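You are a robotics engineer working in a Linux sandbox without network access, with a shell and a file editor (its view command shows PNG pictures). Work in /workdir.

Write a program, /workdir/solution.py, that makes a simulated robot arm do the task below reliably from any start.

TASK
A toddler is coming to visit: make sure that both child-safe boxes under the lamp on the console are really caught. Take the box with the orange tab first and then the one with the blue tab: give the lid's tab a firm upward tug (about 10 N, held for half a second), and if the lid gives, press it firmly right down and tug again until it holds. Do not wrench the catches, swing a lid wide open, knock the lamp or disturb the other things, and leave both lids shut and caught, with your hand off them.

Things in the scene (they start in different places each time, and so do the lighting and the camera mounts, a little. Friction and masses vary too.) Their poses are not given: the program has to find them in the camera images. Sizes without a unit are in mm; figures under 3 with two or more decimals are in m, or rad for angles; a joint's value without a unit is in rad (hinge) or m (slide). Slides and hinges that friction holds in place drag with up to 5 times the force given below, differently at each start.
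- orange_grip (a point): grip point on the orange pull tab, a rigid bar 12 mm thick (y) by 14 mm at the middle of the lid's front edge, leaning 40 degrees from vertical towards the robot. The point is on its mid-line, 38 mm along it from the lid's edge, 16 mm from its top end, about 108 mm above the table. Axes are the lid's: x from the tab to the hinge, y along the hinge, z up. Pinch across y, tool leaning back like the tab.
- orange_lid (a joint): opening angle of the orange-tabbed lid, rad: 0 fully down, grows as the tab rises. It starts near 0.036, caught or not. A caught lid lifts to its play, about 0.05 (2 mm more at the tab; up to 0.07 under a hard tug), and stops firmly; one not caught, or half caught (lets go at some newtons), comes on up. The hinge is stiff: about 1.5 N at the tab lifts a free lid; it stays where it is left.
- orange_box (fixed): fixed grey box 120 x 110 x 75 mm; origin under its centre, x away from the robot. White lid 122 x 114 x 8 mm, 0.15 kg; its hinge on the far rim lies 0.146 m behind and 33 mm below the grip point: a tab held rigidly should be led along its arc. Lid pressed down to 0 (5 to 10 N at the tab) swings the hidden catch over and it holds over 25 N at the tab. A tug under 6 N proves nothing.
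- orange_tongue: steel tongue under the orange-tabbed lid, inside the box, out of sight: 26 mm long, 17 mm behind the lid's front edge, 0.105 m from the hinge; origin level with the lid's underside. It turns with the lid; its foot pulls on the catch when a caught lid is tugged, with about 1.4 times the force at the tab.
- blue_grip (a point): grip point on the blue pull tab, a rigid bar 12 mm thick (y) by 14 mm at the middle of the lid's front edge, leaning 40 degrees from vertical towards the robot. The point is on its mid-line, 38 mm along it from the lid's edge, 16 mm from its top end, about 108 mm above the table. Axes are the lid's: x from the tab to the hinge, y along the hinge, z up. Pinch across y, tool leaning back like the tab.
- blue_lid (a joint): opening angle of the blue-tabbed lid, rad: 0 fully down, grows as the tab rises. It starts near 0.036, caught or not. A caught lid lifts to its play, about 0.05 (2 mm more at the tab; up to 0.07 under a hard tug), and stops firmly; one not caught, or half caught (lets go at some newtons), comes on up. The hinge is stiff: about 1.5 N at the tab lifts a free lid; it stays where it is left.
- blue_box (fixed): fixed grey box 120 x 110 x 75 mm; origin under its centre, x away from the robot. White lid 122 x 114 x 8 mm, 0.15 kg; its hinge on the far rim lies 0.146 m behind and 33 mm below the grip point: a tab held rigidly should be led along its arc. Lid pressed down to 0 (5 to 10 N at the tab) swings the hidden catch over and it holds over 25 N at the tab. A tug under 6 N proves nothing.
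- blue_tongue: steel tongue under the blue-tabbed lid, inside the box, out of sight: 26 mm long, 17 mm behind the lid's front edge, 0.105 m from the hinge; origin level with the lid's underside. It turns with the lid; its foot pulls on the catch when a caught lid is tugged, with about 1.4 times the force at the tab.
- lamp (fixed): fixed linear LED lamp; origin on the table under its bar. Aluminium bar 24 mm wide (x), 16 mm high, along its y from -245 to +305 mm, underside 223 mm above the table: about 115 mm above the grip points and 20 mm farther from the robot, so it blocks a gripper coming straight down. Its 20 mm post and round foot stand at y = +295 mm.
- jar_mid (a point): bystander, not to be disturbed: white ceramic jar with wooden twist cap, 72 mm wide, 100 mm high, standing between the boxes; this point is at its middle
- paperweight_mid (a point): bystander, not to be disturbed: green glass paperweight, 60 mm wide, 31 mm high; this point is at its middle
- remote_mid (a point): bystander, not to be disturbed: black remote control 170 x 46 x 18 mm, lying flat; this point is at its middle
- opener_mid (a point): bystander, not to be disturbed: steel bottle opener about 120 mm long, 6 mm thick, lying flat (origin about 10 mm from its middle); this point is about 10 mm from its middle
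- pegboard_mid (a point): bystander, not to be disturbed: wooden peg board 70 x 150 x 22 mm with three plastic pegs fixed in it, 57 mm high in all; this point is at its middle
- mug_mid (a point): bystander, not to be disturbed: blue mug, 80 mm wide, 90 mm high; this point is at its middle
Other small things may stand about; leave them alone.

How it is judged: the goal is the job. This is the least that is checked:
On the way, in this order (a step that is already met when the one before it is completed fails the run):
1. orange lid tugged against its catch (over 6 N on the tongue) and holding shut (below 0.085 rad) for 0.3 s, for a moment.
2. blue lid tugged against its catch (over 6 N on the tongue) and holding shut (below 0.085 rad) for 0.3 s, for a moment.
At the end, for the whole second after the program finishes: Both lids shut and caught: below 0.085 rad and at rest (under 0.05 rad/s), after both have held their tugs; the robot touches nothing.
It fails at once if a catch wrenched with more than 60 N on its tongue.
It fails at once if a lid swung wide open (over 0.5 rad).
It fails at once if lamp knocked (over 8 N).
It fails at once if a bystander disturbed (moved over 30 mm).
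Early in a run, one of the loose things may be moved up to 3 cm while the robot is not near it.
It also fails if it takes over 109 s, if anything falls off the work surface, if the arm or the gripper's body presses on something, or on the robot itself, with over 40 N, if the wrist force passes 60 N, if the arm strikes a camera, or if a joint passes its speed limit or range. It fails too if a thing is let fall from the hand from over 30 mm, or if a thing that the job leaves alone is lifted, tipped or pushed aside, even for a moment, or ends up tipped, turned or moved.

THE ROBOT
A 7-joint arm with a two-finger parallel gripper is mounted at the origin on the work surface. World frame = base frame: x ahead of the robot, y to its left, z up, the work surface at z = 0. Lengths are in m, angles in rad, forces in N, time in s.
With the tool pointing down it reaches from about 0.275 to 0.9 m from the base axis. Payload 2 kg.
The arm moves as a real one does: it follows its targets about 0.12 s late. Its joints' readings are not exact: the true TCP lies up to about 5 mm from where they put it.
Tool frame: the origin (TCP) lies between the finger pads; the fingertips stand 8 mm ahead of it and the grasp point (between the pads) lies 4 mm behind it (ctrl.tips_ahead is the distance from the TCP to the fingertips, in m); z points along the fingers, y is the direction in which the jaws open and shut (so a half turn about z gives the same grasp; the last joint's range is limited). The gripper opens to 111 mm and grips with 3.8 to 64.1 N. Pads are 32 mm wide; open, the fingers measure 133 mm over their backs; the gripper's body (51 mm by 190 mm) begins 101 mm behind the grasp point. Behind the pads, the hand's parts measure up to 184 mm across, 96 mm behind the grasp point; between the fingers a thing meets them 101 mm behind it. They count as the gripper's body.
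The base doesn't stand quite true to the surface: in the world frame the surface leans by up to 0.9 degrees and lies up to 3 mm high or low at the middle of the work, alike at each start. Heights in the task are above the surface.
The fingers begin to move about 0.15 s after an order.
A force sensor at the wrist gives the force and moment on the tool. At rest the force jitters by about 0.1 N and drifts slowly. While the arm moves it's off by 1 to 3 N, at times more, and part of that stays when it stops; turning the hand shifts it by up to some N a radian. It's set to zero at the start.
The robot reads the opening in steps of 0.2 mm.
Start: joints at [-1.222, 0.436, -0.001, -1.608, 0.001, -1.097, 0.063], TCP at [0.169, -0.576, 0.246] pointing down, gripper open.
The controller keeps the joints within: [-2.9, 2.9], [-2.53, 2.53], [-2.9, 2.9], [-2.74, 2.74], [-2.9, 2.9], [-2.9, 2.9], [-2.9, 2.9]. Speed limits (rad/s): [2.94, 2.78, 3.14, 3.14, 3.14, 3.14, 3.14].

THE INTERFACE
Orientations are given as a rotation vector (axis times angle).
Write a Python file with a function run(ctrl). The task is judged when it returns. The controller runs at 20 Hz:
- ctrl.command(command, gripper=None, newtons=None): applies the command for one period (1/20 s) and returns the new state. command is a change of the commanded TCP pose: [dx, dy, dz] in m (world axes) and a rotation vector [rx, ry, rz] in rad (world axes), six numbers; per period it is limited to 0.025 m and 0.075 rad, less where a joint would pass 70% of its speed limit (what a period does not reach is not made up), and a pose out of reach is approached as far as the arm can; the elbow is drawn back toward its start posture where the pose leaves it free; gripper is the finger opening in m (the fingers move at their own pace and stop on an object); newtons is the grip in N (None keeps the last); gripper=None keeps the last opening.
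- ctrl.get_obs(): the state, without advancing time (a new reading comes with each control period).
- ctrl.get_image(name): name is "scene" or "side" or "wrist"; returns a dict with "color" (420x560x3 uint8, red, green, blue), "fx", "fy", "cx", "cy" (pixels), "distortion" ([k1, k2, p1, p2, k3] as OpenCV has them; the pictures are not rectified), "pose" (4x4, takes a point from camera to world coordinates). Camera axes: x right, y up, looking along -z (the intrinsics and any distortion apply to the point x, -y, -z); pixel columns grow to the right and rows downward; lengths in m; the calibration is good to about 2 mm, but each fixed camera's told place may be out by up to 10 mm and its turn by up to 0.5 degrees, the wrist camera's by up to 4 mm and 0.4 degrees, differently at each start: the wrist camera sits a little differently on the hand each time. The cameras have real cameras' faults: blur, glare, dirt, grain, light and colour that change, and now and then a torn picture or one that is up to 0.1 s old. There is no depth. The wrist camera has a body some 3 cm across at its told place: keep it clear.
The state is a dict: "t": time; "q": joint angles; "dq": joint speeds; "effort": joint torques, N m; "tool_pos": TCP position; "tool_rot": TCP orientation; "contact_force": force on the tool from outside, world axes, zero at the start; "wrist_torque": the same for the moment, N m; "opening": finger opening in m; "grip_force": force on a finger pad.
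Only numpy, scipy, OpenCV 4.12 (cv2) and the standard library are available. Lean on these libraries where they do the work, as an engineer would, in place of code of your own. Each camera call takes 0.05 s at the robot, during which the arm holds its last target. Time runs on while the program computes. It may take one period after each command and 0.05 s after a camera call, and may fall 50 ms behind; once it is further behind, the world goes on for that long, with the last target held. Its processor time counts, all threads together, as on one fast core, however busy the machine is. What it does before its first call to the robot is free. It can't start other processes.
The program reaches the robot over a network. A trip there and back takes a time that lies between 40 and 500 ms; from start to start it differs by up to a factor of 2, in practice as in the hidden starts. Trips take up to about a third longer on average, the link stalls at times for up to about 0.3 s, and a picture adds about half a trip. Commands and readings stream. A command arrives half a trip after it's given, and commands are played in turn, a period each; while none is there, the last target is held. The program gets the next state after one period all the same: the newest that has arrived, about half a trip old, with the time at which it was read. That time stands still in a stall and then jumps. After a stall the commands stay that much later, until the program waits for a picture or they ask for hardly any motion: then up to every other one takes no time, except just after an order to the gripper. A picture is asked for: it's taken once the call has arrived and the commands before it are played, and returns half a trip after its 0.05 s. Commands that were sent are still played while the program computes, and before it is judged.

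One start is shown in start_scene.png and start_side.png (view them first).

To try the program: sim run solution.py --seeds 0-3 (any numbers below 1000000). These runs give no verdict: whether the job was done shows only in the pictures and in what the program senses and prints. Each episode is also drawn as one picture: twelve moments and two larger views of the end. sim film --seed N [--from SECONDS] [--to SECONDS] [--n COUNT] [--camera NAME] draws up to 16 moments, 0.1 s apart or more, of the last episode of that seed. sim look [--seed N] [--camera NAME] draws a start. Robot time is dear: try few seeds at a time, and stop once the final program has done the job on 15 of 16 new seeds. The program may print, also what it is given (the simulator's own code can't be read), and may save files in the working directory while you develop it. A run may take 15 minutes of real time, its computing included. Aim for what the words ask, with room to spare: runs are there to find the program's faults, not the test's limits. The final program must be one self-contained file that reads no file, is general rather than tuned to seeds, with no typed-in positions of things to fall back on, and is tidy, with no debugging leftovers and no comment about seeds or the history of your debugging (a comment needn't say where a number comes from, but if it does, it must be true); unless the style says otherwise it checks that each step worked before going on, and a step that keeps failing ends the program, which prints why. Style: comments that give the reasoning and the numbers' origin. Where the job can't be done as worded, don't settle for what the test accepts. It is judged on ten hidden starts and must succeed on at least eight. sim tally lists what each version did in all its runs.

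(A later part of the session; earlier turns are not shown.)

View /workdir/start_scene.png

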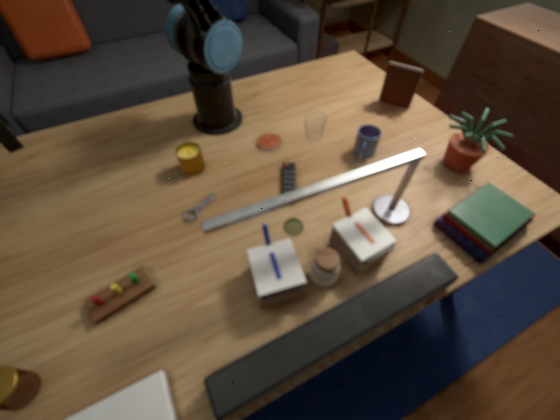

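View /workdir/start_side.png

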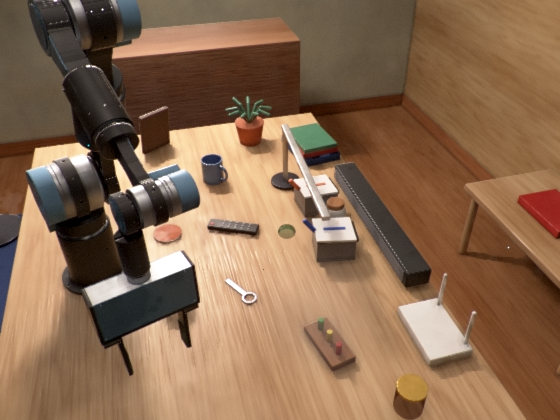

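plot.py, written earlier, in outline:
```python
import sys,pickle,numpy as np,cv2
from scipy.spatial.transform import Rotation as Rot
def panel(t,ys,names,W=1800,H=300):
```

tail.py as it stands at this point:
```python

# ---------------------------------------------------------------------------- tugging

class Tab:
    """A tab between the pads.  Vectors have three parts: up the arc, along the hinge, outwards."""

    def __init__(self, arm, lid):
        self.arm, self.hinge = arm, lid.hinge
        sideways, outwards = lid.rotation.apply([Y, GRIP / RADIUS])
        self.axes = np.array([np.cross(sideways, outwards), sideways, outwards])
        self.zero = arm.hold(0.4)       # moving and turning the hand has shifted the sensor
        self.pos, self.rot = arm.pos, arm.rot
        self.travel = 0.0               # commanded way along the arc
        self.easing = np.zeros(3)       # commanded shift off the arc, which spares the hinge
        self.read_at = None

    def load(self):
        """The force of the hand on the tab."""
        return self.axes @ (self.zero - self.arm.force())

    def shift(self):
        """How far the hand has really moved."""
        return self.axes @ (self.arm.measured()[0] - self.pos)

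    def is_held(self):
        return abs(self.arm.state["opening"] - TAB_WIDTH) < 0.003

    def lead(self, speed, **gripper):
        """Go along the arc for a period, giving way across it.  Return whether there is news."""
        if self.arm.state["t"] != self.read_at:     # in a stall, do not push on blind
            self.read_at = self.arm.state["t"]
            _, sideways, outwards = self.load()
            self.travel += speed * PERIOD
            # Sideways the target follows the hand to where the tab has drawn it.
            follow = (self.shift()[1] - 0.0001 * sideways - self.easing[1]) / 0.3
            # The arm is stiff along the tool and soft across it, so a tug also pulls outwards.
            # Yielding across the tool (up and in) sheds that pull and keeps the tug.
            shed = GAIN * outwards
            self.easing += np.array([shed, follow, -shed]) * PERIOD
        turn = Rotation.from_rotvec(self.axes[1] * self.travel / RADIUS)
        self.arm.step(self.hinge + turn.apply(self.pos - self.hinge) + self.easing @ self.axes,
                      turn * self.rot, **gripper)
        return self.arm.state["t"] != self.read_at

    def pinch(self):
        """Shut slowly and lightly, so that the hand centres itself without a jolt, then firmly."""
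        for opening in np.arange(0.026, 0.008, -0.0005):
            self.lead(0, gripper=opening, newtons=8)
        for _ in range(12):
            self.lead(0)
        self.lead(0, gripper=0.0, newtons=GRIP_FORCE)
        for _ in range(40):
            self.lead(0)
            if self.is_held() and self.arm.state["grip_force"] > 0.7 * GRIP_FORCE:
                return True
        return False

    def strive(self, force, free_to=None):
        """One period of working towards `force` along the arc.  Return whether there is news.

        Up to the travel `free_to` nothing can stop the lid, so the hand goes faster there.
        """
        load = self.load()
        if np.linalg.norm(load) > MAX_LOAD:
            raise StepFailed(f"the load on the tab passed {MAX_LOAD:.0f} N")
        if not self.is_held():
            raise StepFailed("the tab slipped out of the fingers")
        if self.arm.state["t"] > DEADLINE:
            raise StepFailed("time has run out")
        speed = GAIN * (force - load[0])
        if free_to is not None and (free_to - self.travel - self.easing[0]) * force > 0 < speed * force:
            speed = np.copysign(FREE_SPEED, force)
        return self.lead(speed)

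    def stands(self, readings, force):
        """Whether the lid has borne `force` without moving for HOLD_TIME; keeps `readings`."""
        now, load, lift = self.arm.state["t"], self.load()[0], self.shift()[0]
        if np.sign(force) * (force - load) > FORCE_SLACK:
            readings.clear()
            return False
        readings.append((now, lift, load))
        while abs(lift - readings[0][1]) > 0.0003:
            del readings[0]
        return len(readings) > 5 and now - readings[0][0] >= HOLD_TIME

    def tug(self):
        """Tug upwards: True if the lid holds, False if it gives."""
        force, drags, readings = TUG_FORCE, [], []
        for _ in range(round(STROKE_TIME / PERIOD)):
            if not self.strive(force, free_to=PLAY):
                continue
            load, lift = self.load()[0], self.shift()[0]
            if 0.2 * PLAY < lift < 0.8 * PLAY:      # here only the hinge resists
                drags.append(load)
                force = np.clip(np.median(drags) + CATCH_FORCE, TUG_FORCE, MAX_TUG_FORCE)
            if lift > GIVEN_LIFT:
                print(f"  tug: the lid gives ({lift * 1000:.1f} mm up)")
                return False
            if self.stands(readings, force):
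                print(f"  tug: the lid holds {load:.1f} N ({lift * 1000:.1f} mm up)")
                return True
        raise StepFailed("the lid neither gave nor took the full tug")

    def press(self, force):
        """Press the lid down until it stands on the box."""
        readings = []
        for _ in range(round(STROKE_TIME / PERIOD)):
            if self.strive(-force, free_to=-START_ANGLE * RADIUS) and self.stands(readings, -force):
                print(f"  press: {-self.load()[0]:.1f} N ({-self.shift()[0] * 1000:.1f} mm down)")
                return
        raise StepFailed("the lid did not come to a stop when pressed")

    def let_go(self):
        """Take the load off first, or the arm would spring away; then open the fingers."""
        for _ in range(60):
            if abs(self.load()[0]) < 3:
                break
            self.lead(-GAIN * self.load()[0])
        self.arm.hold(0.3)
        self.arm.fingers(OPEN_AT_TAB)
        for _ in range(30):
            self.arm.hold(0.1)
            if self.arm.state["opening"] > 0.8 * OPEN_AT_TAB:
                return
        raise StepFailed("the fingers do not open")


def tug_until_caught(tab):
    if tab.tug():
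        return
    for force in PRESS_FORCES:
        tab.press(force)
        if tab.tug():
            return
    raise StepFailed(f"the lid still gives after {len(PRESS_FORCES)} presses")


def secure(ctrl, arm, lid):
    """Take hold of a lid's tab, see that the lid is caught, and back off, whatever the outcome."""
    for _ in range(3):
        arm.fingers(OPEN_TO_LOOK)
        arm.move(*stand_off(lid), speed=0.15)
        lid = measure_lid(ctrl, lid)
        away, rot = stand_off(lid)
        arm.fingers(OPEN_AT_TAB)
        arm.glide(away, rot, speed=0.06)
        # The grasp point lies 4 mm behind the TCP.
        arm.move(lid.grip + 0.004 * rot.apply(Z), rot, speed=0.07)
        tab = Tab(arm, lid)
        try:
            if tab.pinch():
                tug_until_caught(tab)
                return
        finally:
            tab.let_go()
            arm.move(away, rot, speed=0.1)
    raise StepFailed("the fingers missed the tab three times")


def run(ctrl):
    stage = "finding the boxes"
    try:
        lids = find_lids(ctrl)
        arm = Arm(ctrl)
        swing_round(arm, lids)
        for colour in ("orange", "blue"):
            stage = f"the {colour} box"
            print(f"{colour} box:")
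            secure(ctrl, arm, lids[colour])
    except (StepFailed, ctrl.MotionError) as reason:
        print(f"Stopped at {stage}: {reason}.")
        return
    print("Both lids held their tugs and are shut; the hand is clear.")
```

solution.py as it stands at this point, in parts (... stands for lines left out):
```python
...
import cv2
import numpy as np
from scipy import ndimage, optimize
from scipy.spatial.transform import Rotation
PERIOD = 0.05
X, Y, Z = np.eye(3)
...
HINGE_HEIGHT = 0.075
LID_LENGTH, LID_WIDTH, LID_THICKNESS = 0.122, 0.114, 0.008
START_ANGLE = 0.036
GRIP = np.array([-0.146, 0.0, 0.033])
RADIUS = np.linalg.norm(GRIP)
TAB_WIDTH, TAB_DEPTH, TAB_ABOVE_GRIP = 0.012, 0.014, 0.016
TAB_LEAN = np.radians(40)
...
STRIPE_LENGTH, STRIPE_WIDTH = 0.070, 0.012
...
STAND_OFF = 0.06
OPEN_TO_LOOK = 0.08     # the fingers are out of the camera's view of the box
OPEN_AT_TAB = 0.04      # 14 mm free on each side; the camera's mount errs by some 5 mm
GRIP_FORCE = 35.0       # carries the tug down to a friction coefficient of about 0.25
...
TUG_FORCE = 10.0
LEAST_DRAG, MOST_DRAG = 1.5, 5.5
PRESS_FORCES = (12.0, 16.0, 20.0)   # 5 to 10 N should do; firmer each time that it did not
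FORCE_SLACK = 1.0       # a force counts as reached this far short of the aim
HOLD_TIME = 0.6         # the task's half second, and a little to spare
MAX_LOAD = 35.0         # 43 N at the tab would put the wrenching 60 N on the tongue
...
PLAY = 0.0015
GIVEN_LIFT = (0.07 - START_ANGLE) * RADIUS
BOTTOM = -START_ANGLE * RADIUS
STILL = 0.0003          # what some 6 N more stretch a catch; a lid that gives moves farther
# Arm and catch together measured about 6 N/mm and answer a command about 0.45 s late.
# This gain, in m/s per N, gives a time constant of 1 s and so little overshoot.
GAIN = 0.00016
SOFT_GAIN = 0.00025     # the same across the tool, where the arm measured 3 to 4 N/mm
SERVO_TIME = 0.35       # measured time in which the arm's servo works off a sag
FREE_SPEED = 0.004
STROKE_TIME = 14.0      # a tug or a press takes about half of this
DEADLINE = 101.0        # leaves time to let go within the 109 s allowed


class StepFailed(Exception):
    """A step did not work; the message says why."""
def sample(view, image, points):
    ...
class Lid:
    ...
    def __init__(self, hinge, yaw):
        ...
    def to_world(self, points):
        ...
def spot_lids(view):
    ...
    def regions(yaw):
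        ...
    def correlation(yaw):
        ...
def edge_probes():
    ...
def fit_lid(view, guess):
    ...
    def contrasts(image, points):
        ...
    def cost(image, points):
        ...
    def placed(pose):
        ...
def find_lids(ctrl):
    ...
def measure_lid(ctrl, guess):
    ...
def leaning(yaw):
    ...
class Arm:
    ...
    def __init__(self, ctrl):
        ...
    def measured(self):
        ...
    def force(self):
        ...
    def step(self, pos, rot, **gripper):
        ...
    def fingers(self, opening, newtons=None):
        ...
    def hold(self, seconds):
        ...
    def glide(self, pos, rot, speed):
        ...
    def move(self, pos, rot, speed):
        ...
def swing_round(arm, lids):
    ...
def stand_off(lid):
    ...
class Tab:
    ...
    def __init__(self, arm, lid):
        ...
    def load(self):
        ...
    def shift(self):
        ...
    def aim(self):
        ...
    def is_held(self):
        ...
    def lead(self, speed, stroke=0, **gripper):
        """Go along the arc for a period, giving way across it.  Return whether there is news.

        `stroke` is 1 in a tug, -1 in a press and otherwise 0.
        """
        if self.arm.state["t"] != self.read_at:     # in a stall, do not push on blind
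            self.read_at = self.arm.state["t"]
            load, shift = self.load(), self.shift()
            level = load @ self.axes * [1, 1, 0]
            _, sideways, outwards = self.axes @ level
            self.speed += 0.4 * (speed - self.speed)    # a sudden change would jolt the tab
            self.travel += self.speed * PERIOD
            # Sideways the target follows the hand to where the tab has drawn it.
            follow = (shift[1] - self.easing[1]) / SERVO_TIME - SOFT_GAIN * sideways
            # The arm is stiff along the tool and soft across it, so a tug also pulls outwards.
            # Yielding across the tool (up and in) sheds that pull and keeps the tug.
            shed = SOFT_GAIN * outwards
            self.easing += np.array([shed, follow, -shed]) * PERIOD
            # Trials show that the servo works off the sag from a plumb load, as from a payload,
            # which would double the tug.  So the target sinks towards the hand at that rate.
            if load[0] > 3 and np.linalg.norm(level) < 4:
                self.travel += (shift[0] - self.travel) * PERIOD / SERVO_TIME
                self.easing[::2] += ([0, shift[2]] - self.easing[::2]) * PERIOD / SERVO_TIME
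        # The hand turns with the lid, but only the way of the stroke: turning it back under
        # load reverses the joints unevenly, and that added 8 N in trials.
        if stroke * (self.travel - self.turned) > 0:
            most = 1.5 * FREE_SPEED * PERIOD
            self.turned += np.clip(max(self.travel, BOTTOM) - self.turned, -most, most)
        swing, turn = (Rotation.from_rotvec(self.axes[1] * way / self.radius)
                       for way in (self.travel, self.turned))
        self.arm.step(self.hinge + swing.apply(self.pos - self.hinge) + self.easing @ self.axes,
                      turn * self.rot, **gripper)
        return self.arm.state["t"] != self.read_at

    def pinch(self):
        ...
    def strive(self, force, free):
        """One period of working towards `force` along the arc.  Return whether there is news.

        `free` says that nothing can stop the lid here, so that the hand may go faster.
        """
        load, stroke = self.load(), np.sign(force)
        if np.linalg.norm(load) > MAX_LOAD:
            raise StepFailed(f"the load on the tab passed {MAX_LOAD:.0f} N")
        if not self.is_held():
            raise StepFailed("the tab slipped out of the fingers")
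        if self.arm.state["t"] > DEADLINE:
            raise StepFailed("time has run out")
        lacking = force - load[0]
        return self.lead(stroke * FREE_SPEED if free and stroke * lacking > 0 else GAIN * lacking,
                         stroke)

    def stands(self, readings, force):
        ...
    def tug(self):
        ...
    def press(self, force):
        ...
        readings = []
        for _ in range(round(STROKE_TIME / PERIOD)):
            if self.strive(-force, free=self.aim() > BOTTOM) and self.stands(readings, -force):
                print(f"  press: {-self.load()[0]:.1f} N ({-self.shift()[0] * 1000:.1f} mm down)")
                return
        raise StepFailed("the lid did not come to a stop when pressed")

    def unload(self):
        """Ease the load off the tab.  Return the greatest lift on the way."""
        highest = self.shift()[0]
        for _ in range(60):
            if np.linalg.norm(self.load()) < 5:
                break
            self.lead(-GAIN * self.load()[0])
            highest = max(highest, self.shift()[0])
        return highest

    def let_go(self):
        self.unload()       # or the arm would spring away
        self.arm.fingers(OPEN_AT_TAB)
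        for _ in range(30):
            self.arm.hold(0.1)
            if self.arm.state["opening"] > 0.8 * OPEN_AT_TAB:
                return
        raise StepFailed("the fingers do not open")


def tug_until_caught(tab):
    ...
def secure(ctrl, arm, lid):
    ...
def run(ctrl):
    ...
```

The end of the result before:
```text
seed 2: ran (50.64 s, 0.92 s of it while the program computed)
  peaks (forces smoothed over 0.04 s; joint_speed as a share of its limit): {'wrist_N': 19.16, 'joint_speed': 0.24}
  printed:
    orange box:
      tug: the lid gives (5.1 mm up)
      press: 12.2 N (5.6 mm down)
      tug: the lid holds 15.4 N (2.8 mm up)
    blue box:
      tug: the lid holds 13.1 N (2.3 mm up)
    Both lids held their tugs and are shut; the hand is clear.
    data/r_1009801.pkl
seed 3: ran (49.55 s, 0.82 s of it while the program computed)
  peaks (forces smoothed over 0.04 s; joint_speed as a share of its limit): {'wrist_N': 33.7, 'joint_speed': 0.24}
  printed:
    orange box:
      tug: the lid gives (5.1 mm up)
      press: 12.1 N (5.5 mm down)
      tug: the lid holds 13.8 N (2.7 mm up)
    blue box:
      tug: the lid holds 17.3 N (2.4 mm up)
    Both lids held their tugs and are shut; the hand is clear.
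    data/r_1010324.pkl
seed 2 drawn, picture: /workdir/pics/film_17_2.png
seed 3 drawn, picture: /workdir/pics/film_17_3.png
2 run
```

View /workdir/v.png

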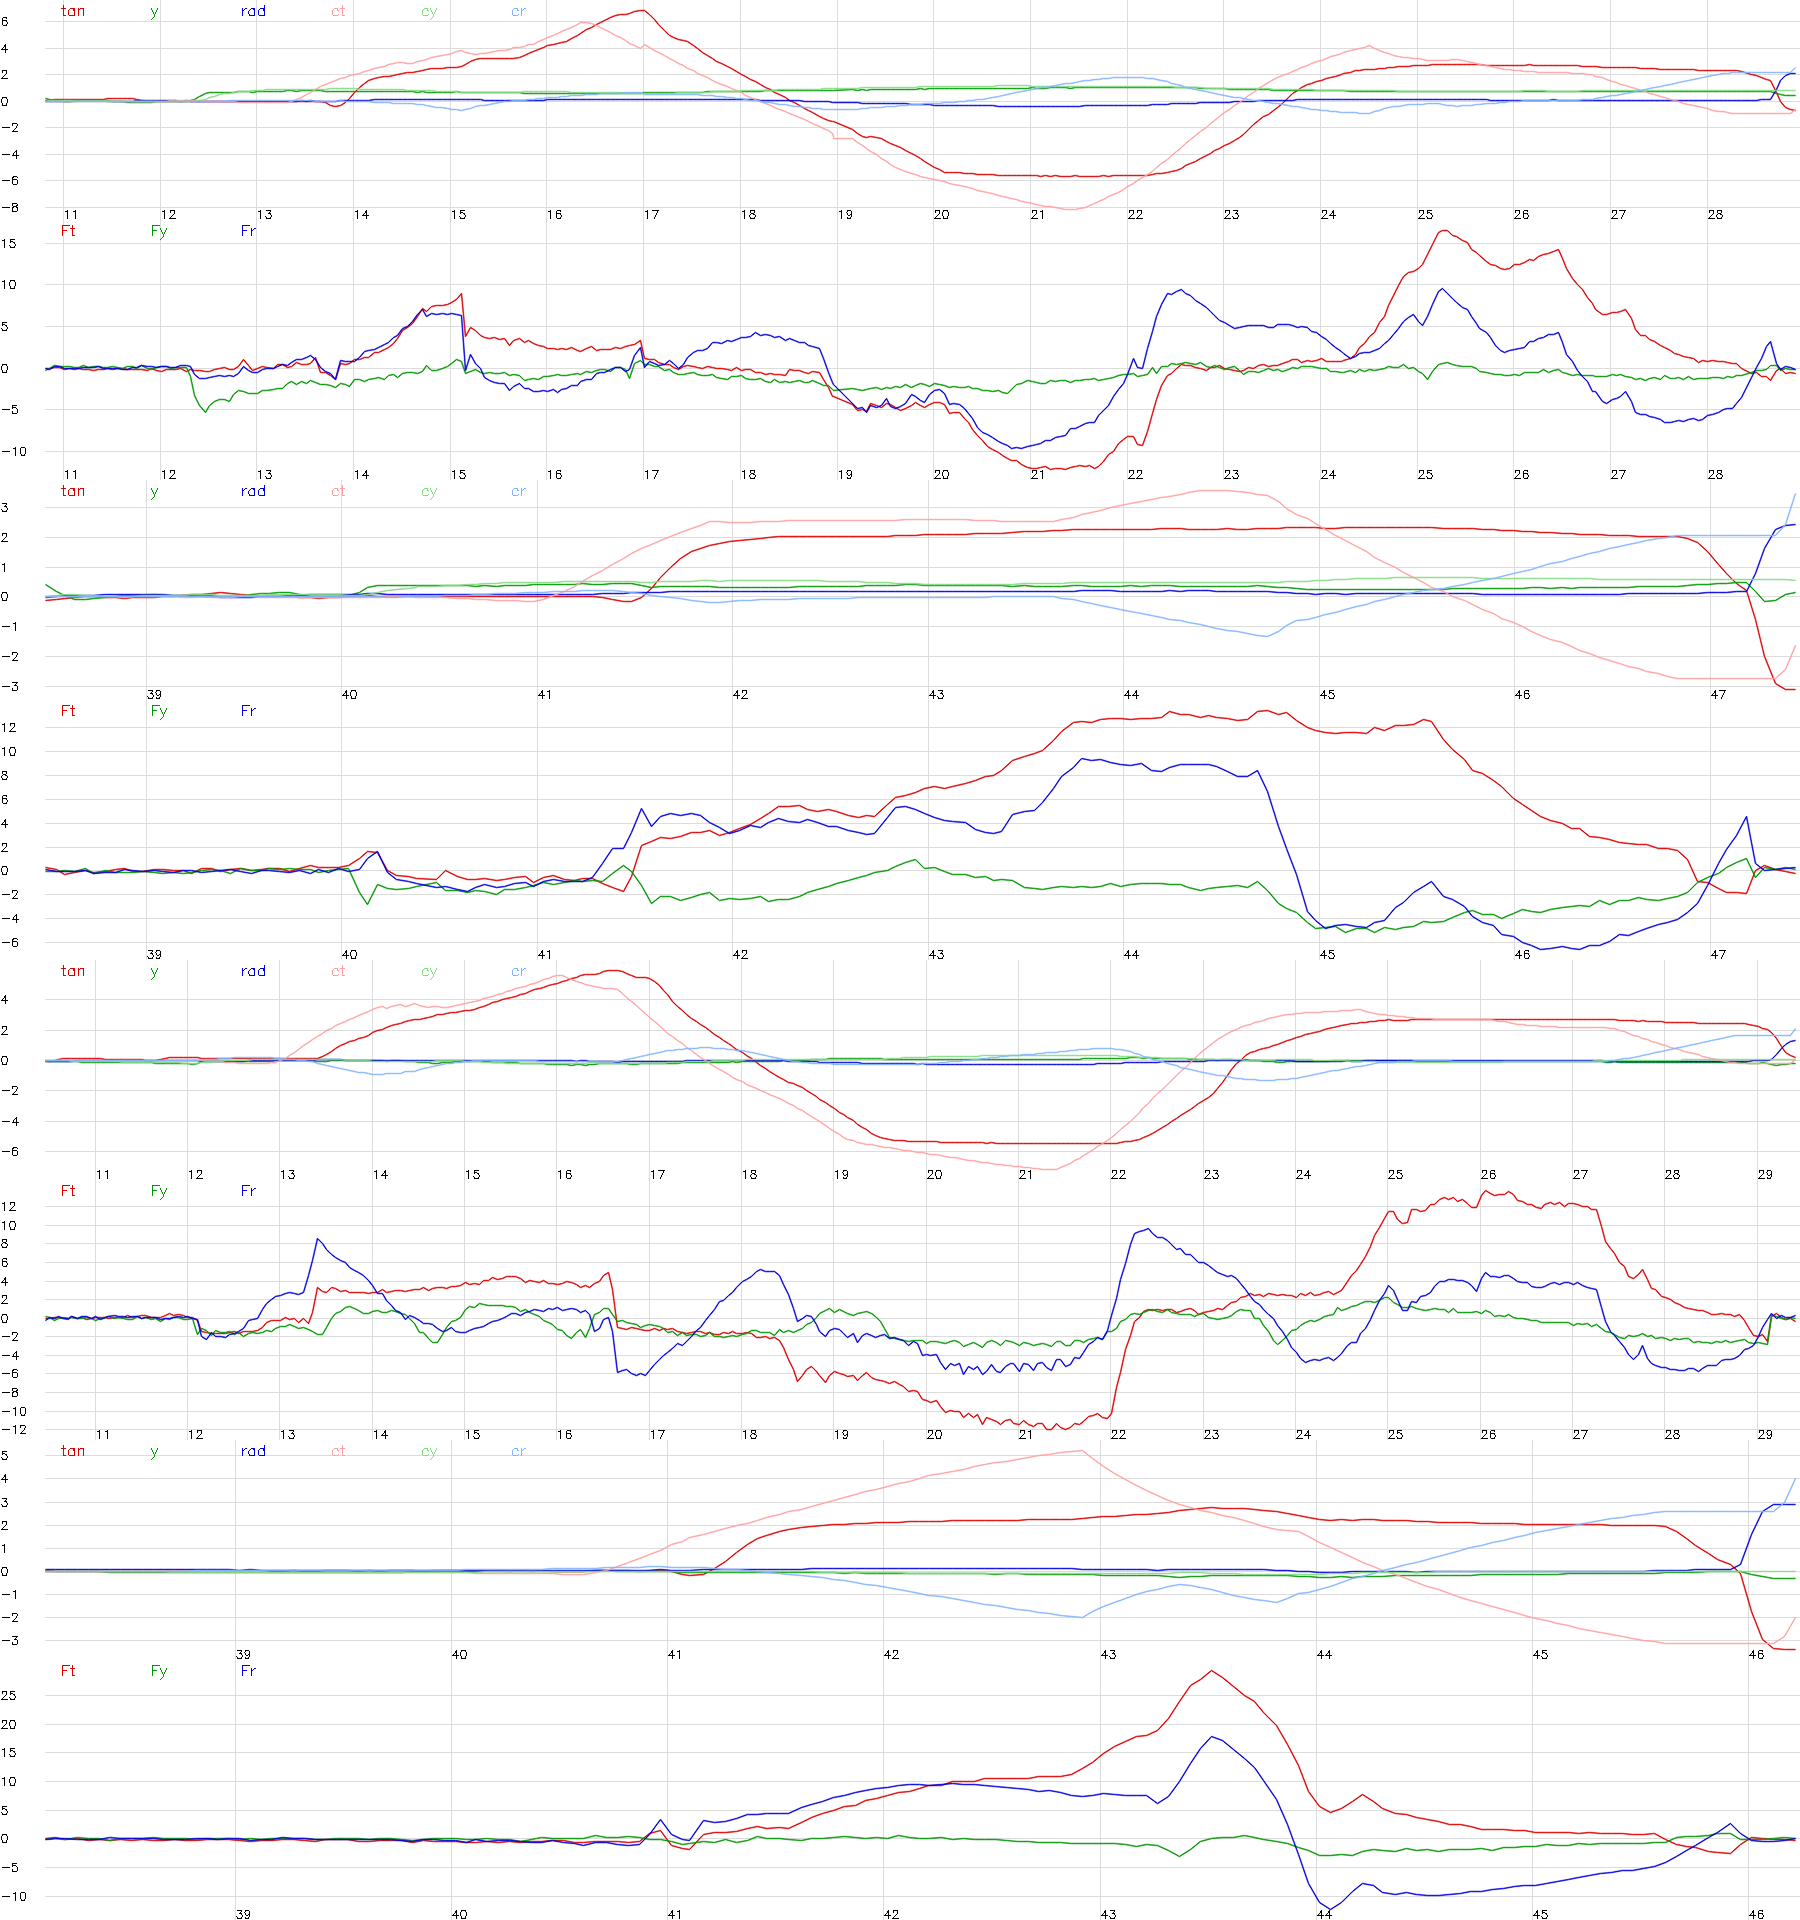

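```bash
cd /workdir; [ -f sol_v3.py ] || cp solution.py sol_v3.py; python3 - <<'E'
s=open('sol_v3.py').read()
a=s.index("            load, shift = self.load(), self.shift()");b=s.index("        # The hand turns with the lid, but")
s=s[:a]+'''            self.speed += 0.4 * (speed - self.speed)    # a sudden change would jolt the tab
            self.travel += self.speed * PERIOD
            level = self.load() @ self.axes * [1, 1, 0]
            _, sideways, outwards = self.axes @ level
            # Sideways the target follows the hand to where the tab has drawn it.
            follow = (self.shift()[1] - self.easing[1]) / SERVO_TIME - SOFT_GAIN * sideways
            # Yielding across the tool (up and in) sheds outward pull and keeps the tug.
            shed = SOFT_GAIN * (outwards - np.clip(outwards, *LEVEL_PULL[stroke]))
            self.easing += np.array([shed, follow, -shed]) * PERIOD
'''+s[b:]
s=s.replace('''SERVO_TIME = 0.35       # measured time in which the arm's servo works off a sag
''','''# Trials show that the servo works off the sag from a plumb load within SERVO_TIME, as for a
# payload, which doubles a tug; with over 5 N of level force too, the arm is a plain spring.
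# So a tug leans towards the robot, as the tab does.  Level outward pull allowed, by stroke:
LEVEL_PULL = {1: (6.5, 12.0), 0: (-4.0, 4.0), -1: (-10.0, 4.0)}
SERVO_TIME = 0.35
''')
s=s.replace("load, stroke = self.load(), np.sign(force)","load, stroke = self.load(), int(np.sign(force))")
a=s.index("    def unload(self)");b=s.index("    def let_go")
s=s[:a]+'''    def unload(self):
        """Bring the target back to the hand, easing the load.  Return the greatest lift seen."""
        shift = self.shift()
        highest, self.speed = shift[0], 0.0
        slack = shift[0] - STILL * self.load()[0] / 6
        for periods_left in range(10, 0, -1):
            self.travel += (slack - self.travel) / periods_left
            self.easing += (shift * [0, 1, 0] - self.easing) / periods_left
            self.lead(0)
            highest = max(highest, self.shift()[0])
        self.arm.hold(0.4)
        return max(highest, self.shift()[0])

'''+s[b:]
s=s.replace("        self.unload()       # or the arm would spring away\n","        if abs(self.load()[0]) > 6:\n            self.unload()       # or the arm would spring away\n")
open('solution.py','w').write(s)
E
cat solution.py logwrap.py > dev.py; sim run dev.py --seeds 2-3; python3 plot.py data/r_1009801.pkl data/r_1010324.pkl
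```

View /workdir/v.png

```text
seed 2: ran (47.29 s, 0.92 s of it while the program computed)
  peaks (forces smoothed over 0.04 s; joint_speed as a share of its limit): {'wrist_N': 23.86, 'joint_speed': 0.24}
  printed:
    orange box:
      tug: the lid gives (5.2 mm up)
      press: 12.1 N (5.7 mm down)
      tug: the lid holds 11.5 N (2.7 mm up)
    blue box:
      tug: the lid holds 12.8 N (2.2 mm up)
    Both lids held their tugs and are shut; the hand is clear.
    data/r_1009801.pkl
seed 3: ran (45.95 s, 0.81 s of it while the program computed)
  peaks (forces smoothed over 0.04 s; joint_speed as a share of its limit): {'wrist_N': 22.57, 'joint_speed': 0.24}
  printed:
    orange box:
      tug: the lid gives (5.3 mm up)
      press: 11.7 N (5.5 mm down)
      tug: the lid holds 11.6 N (2.6 mm up)
    blue box:
      tug: the lid holds 11.6 N (2.2 mm up)
    Both lids held their tugs and are shut; the hand is clear.
    data/r_1010324.pkl
seed 2 drawn, picture: /workdir/pics/film_19_2.png
seed 3 drawn, picture: /workdir/pics/film_19_3.png
2 run
```

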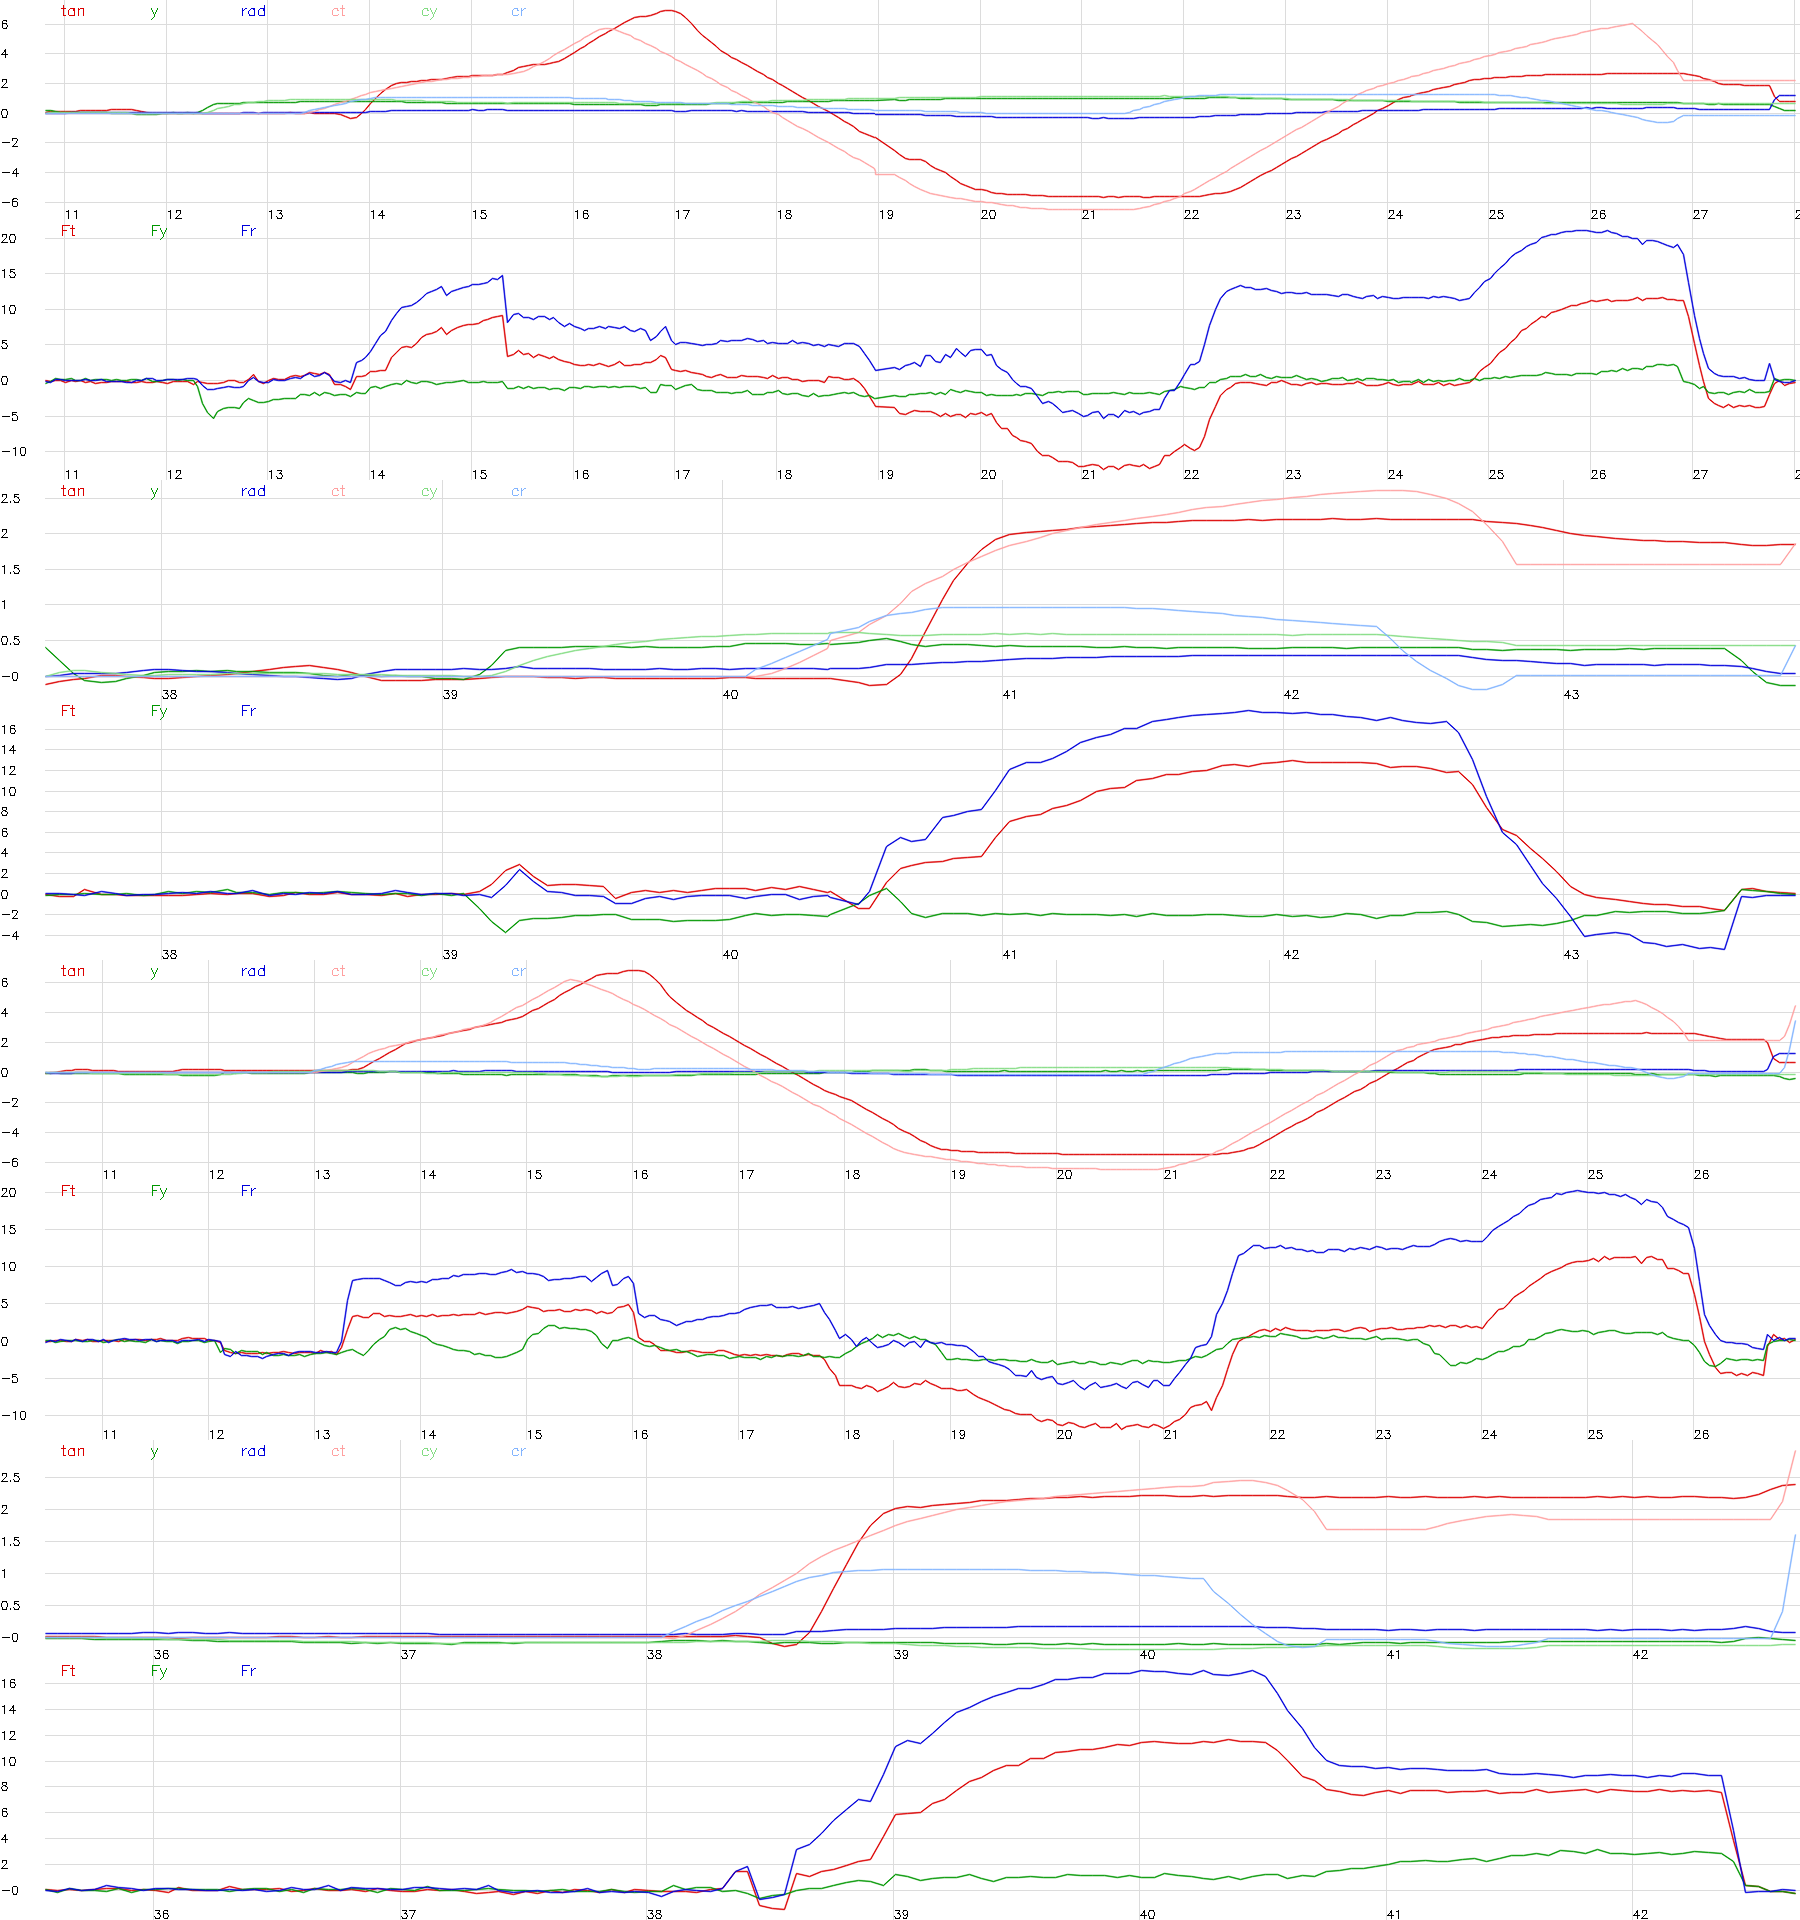

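```bash
cd /workdir; [ -f sol_v4.py ] || cp solution.py sol_v4.py; python3 - <<'E'
s=open('sol_v4.py').read()
s=s.replace('''# So a tug leans towards the robot, as the tab does.  Level outward pull allowed, by stroke:
LEVEL_PULL = {1: (6.5, 12.0), 0: (-4.0, 4.0), -1: (-10.0, 4.0)}
''','''# So a tug leans towards the robot, as the tab does: level force per N along the arc.
LEVEL_SHARE = 0.7
''')
s=s.replace('''            level = self.load() @ self.axes * [1, 1, 0]
''','''            load = self.load()
            level = load @ self.axes * [1, 1, 0]
''')
s=s.replace('''            shed = SOFT_GAIN * (outwards - np.clip(outwards, *LEVEL_PULL[stroke]))
''','''            # What lies within the sensor's error is left alone.
            excess = outwards - LEVEL_SHARE * load[0]
            shed = SOFT_GAIN * (excess - np.clip(excess, -1.5, 1.5))
''')
a=s.index("    def unload(self)");b=s.index("    def let_go")
s=s[:a]+'''    def unload(self):
        """Ease most of the load off the tab.  Return the greatest lift on the way."""
        highest = self.shift()[0]
        for _ in range(50):
            if abs(self.load()[0]) < 5:     # the commands still on their way take off the rest
                break
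            self.lead(-GAIN * self.load()[0])
            highest = max(highest, self.shift()[0])
        return highest

'''+s[b:]
s=s.replace("        if abs(self.load()[0]) > 6:\n            self.unload()","        self.unload()")
open('solution.py','w').write(s)
E
cat > summ.py <<'E'
from plot import *
for f in sys.argv[1:]:
    for t,p,c,F,M,S in segs(f):
        eq=F[0]+(M[1]+.21*(.817*F[0]-.577*F[2]))/.15
        k=np.ones(3)/3;e3=np.convolve(eq,k,'same')
        i=max(range(len(t)-11),key=lambda i:F[0][i:i+11].min());w=slice(i,i+11)
        print(f[5:],'held.5s Ft %.1f with twist %.1f Fr %.1f | peak Ft %.1f press %.1f |F| %.1f Fy %.1f | lift max %.1f min %.1f end %.1f | y off %.1f | %.1fs'%(F[0][w].min(),e3[w].min(),F[2][w].mean(),F[0].max(),F[0].min(),np.linalg.norm(F,axis=0).max(),abs(F[1]).max(),p[0][:-6].max(),p[0].min(),p[0][-9],p[1][i],t[-1]-t[0]))
E
cat solution.py logwrap.py > dev.py; sim run dev.py --seeds 3-5 | tee out.txt; F=$(grep -o 'data/r_.*pkl' out.txt); python3 summ.py $F; python3 plot.py $(echo $F | cut -d' ' -f1,2)
```

View /workdir/v.png

```text
seed 3: ran (45.55 s, 0.86 s of it while the program computed)
  peaks (forces smoothed over 0.04 s; joint_speed as a share of its limit): {'wrist_N': 19.63, 'joint_speed': 0.24}
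  printed:
    orange box:
      tug: the lid gives (5.2 mm up)
      press: 11.6 N (5.5 mm down)
      tug: the lid holds 13.2 N (2.7 mm up)
    blue box:
      tug: the lid holds 12.0 N (2.2 mm up)
    Both lids held their tugs and are shut; the hand is clear.
    data/r_1010324.pkl
seed 4: ran (47.53 s, 0.83 s of it while the program computed)
  peaks (forces smoothed over 0.04 s; joint_speed as a share of its limit): {'wrist_N': 21.65, 'joint_speed': 0.2}
  printed:
    orange box:
      tug: the lid gives (5.1 mm up)
      press: 13.0 N (5.4 mm down)
      tug: the lid holds 14.5 N (2.6 mm up)
    blue box:
      tug: the lid holds 13.8 N (2.2 mm up)
    Both lids held their tugs and are shut; the hand is clear.
    data/r_1007463.pkl
seed 5: ran (48.6 s, 0.82 s of it while the program computed)
  peaks (forces smoothed over 0.04 s; joint_speed as a share of its limit): {'wrist_N': 19.67, 'joint_speed': 0.21}
  printed:
    orange box:
      tug: the lid holds 13.2 N (2.1 mm up)
    blue box:
      tug: the lid gives (5.2 mm up)
      press: 12.4 N (5.2 mm down)
      tug: the lid holds 12.1 N (2.8 mm up)
    Both lids held their tugs and are shut; the hand is clear.
    data/r_1000011.pkl
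seed 3 drawn, picture: /workdir/pics/film_22_3.png
seed 4 drawn, picture: /workdir/pics/film_22_4.png
seed 5 drawn, picture: /workdir/pics/film_22_5.png
3 run
r_1010324.pkl held.5s Ft 12.9 with twist 15.4 Fr 14.7 | peak Ft 13.1 press -12.0 |F| 19.9 Fy 3.2 | lift max 6.7 min -5.5 end 2.2 | y off -0.0 | 16.4s
r_1010324.pkl held.5s Ft 12.2 with twist 13.6 Fr 12.3 | peak Ft 14.1 press -3.3 |F| 19.5 Fy 1.6 | lift max 2.3 min -0.2 end 1.7 | y off -0.1 | 6.6s
r_1007463.pkl held.5s Ft 14.2 with twist 17.0 Fr 14.2 | peak Ft 16.1 press -12.7 |F| 21.9 Fy 3.1 | lift max 6.7 min -5.4 end 2.1 | y off -0.1 | 16.6s
r_1007463.pkl held.5s Ft 13.2 with twist 15.8 Fr 14.9 | peak Ft 13.8 press -3.9 |F| 20.4 Fy 4.1 | lift max 2.2 min -0.4 end 1.7 | y off -0.8 | 7.7s
r_1000011.pkl held.5s Ft 12.8 with twist 14.5 Fr 11.3 | peak Ft 13.0 press -2.6 |F| 17.5 Fy 3.7 | lift max 2.1 min -0.2 end 1.8 | y off 0.9 | 7.0s
r_1000011.pkl held.5s Ft 12.2 with twist 14.5 Fr 13.1 | peak Ft 13.1 press -13.1 |F| 19.8 Fy 5.0 | lift max 6.5 min -5.2 end 2.3 | y off 0.7 | 16.6s
```

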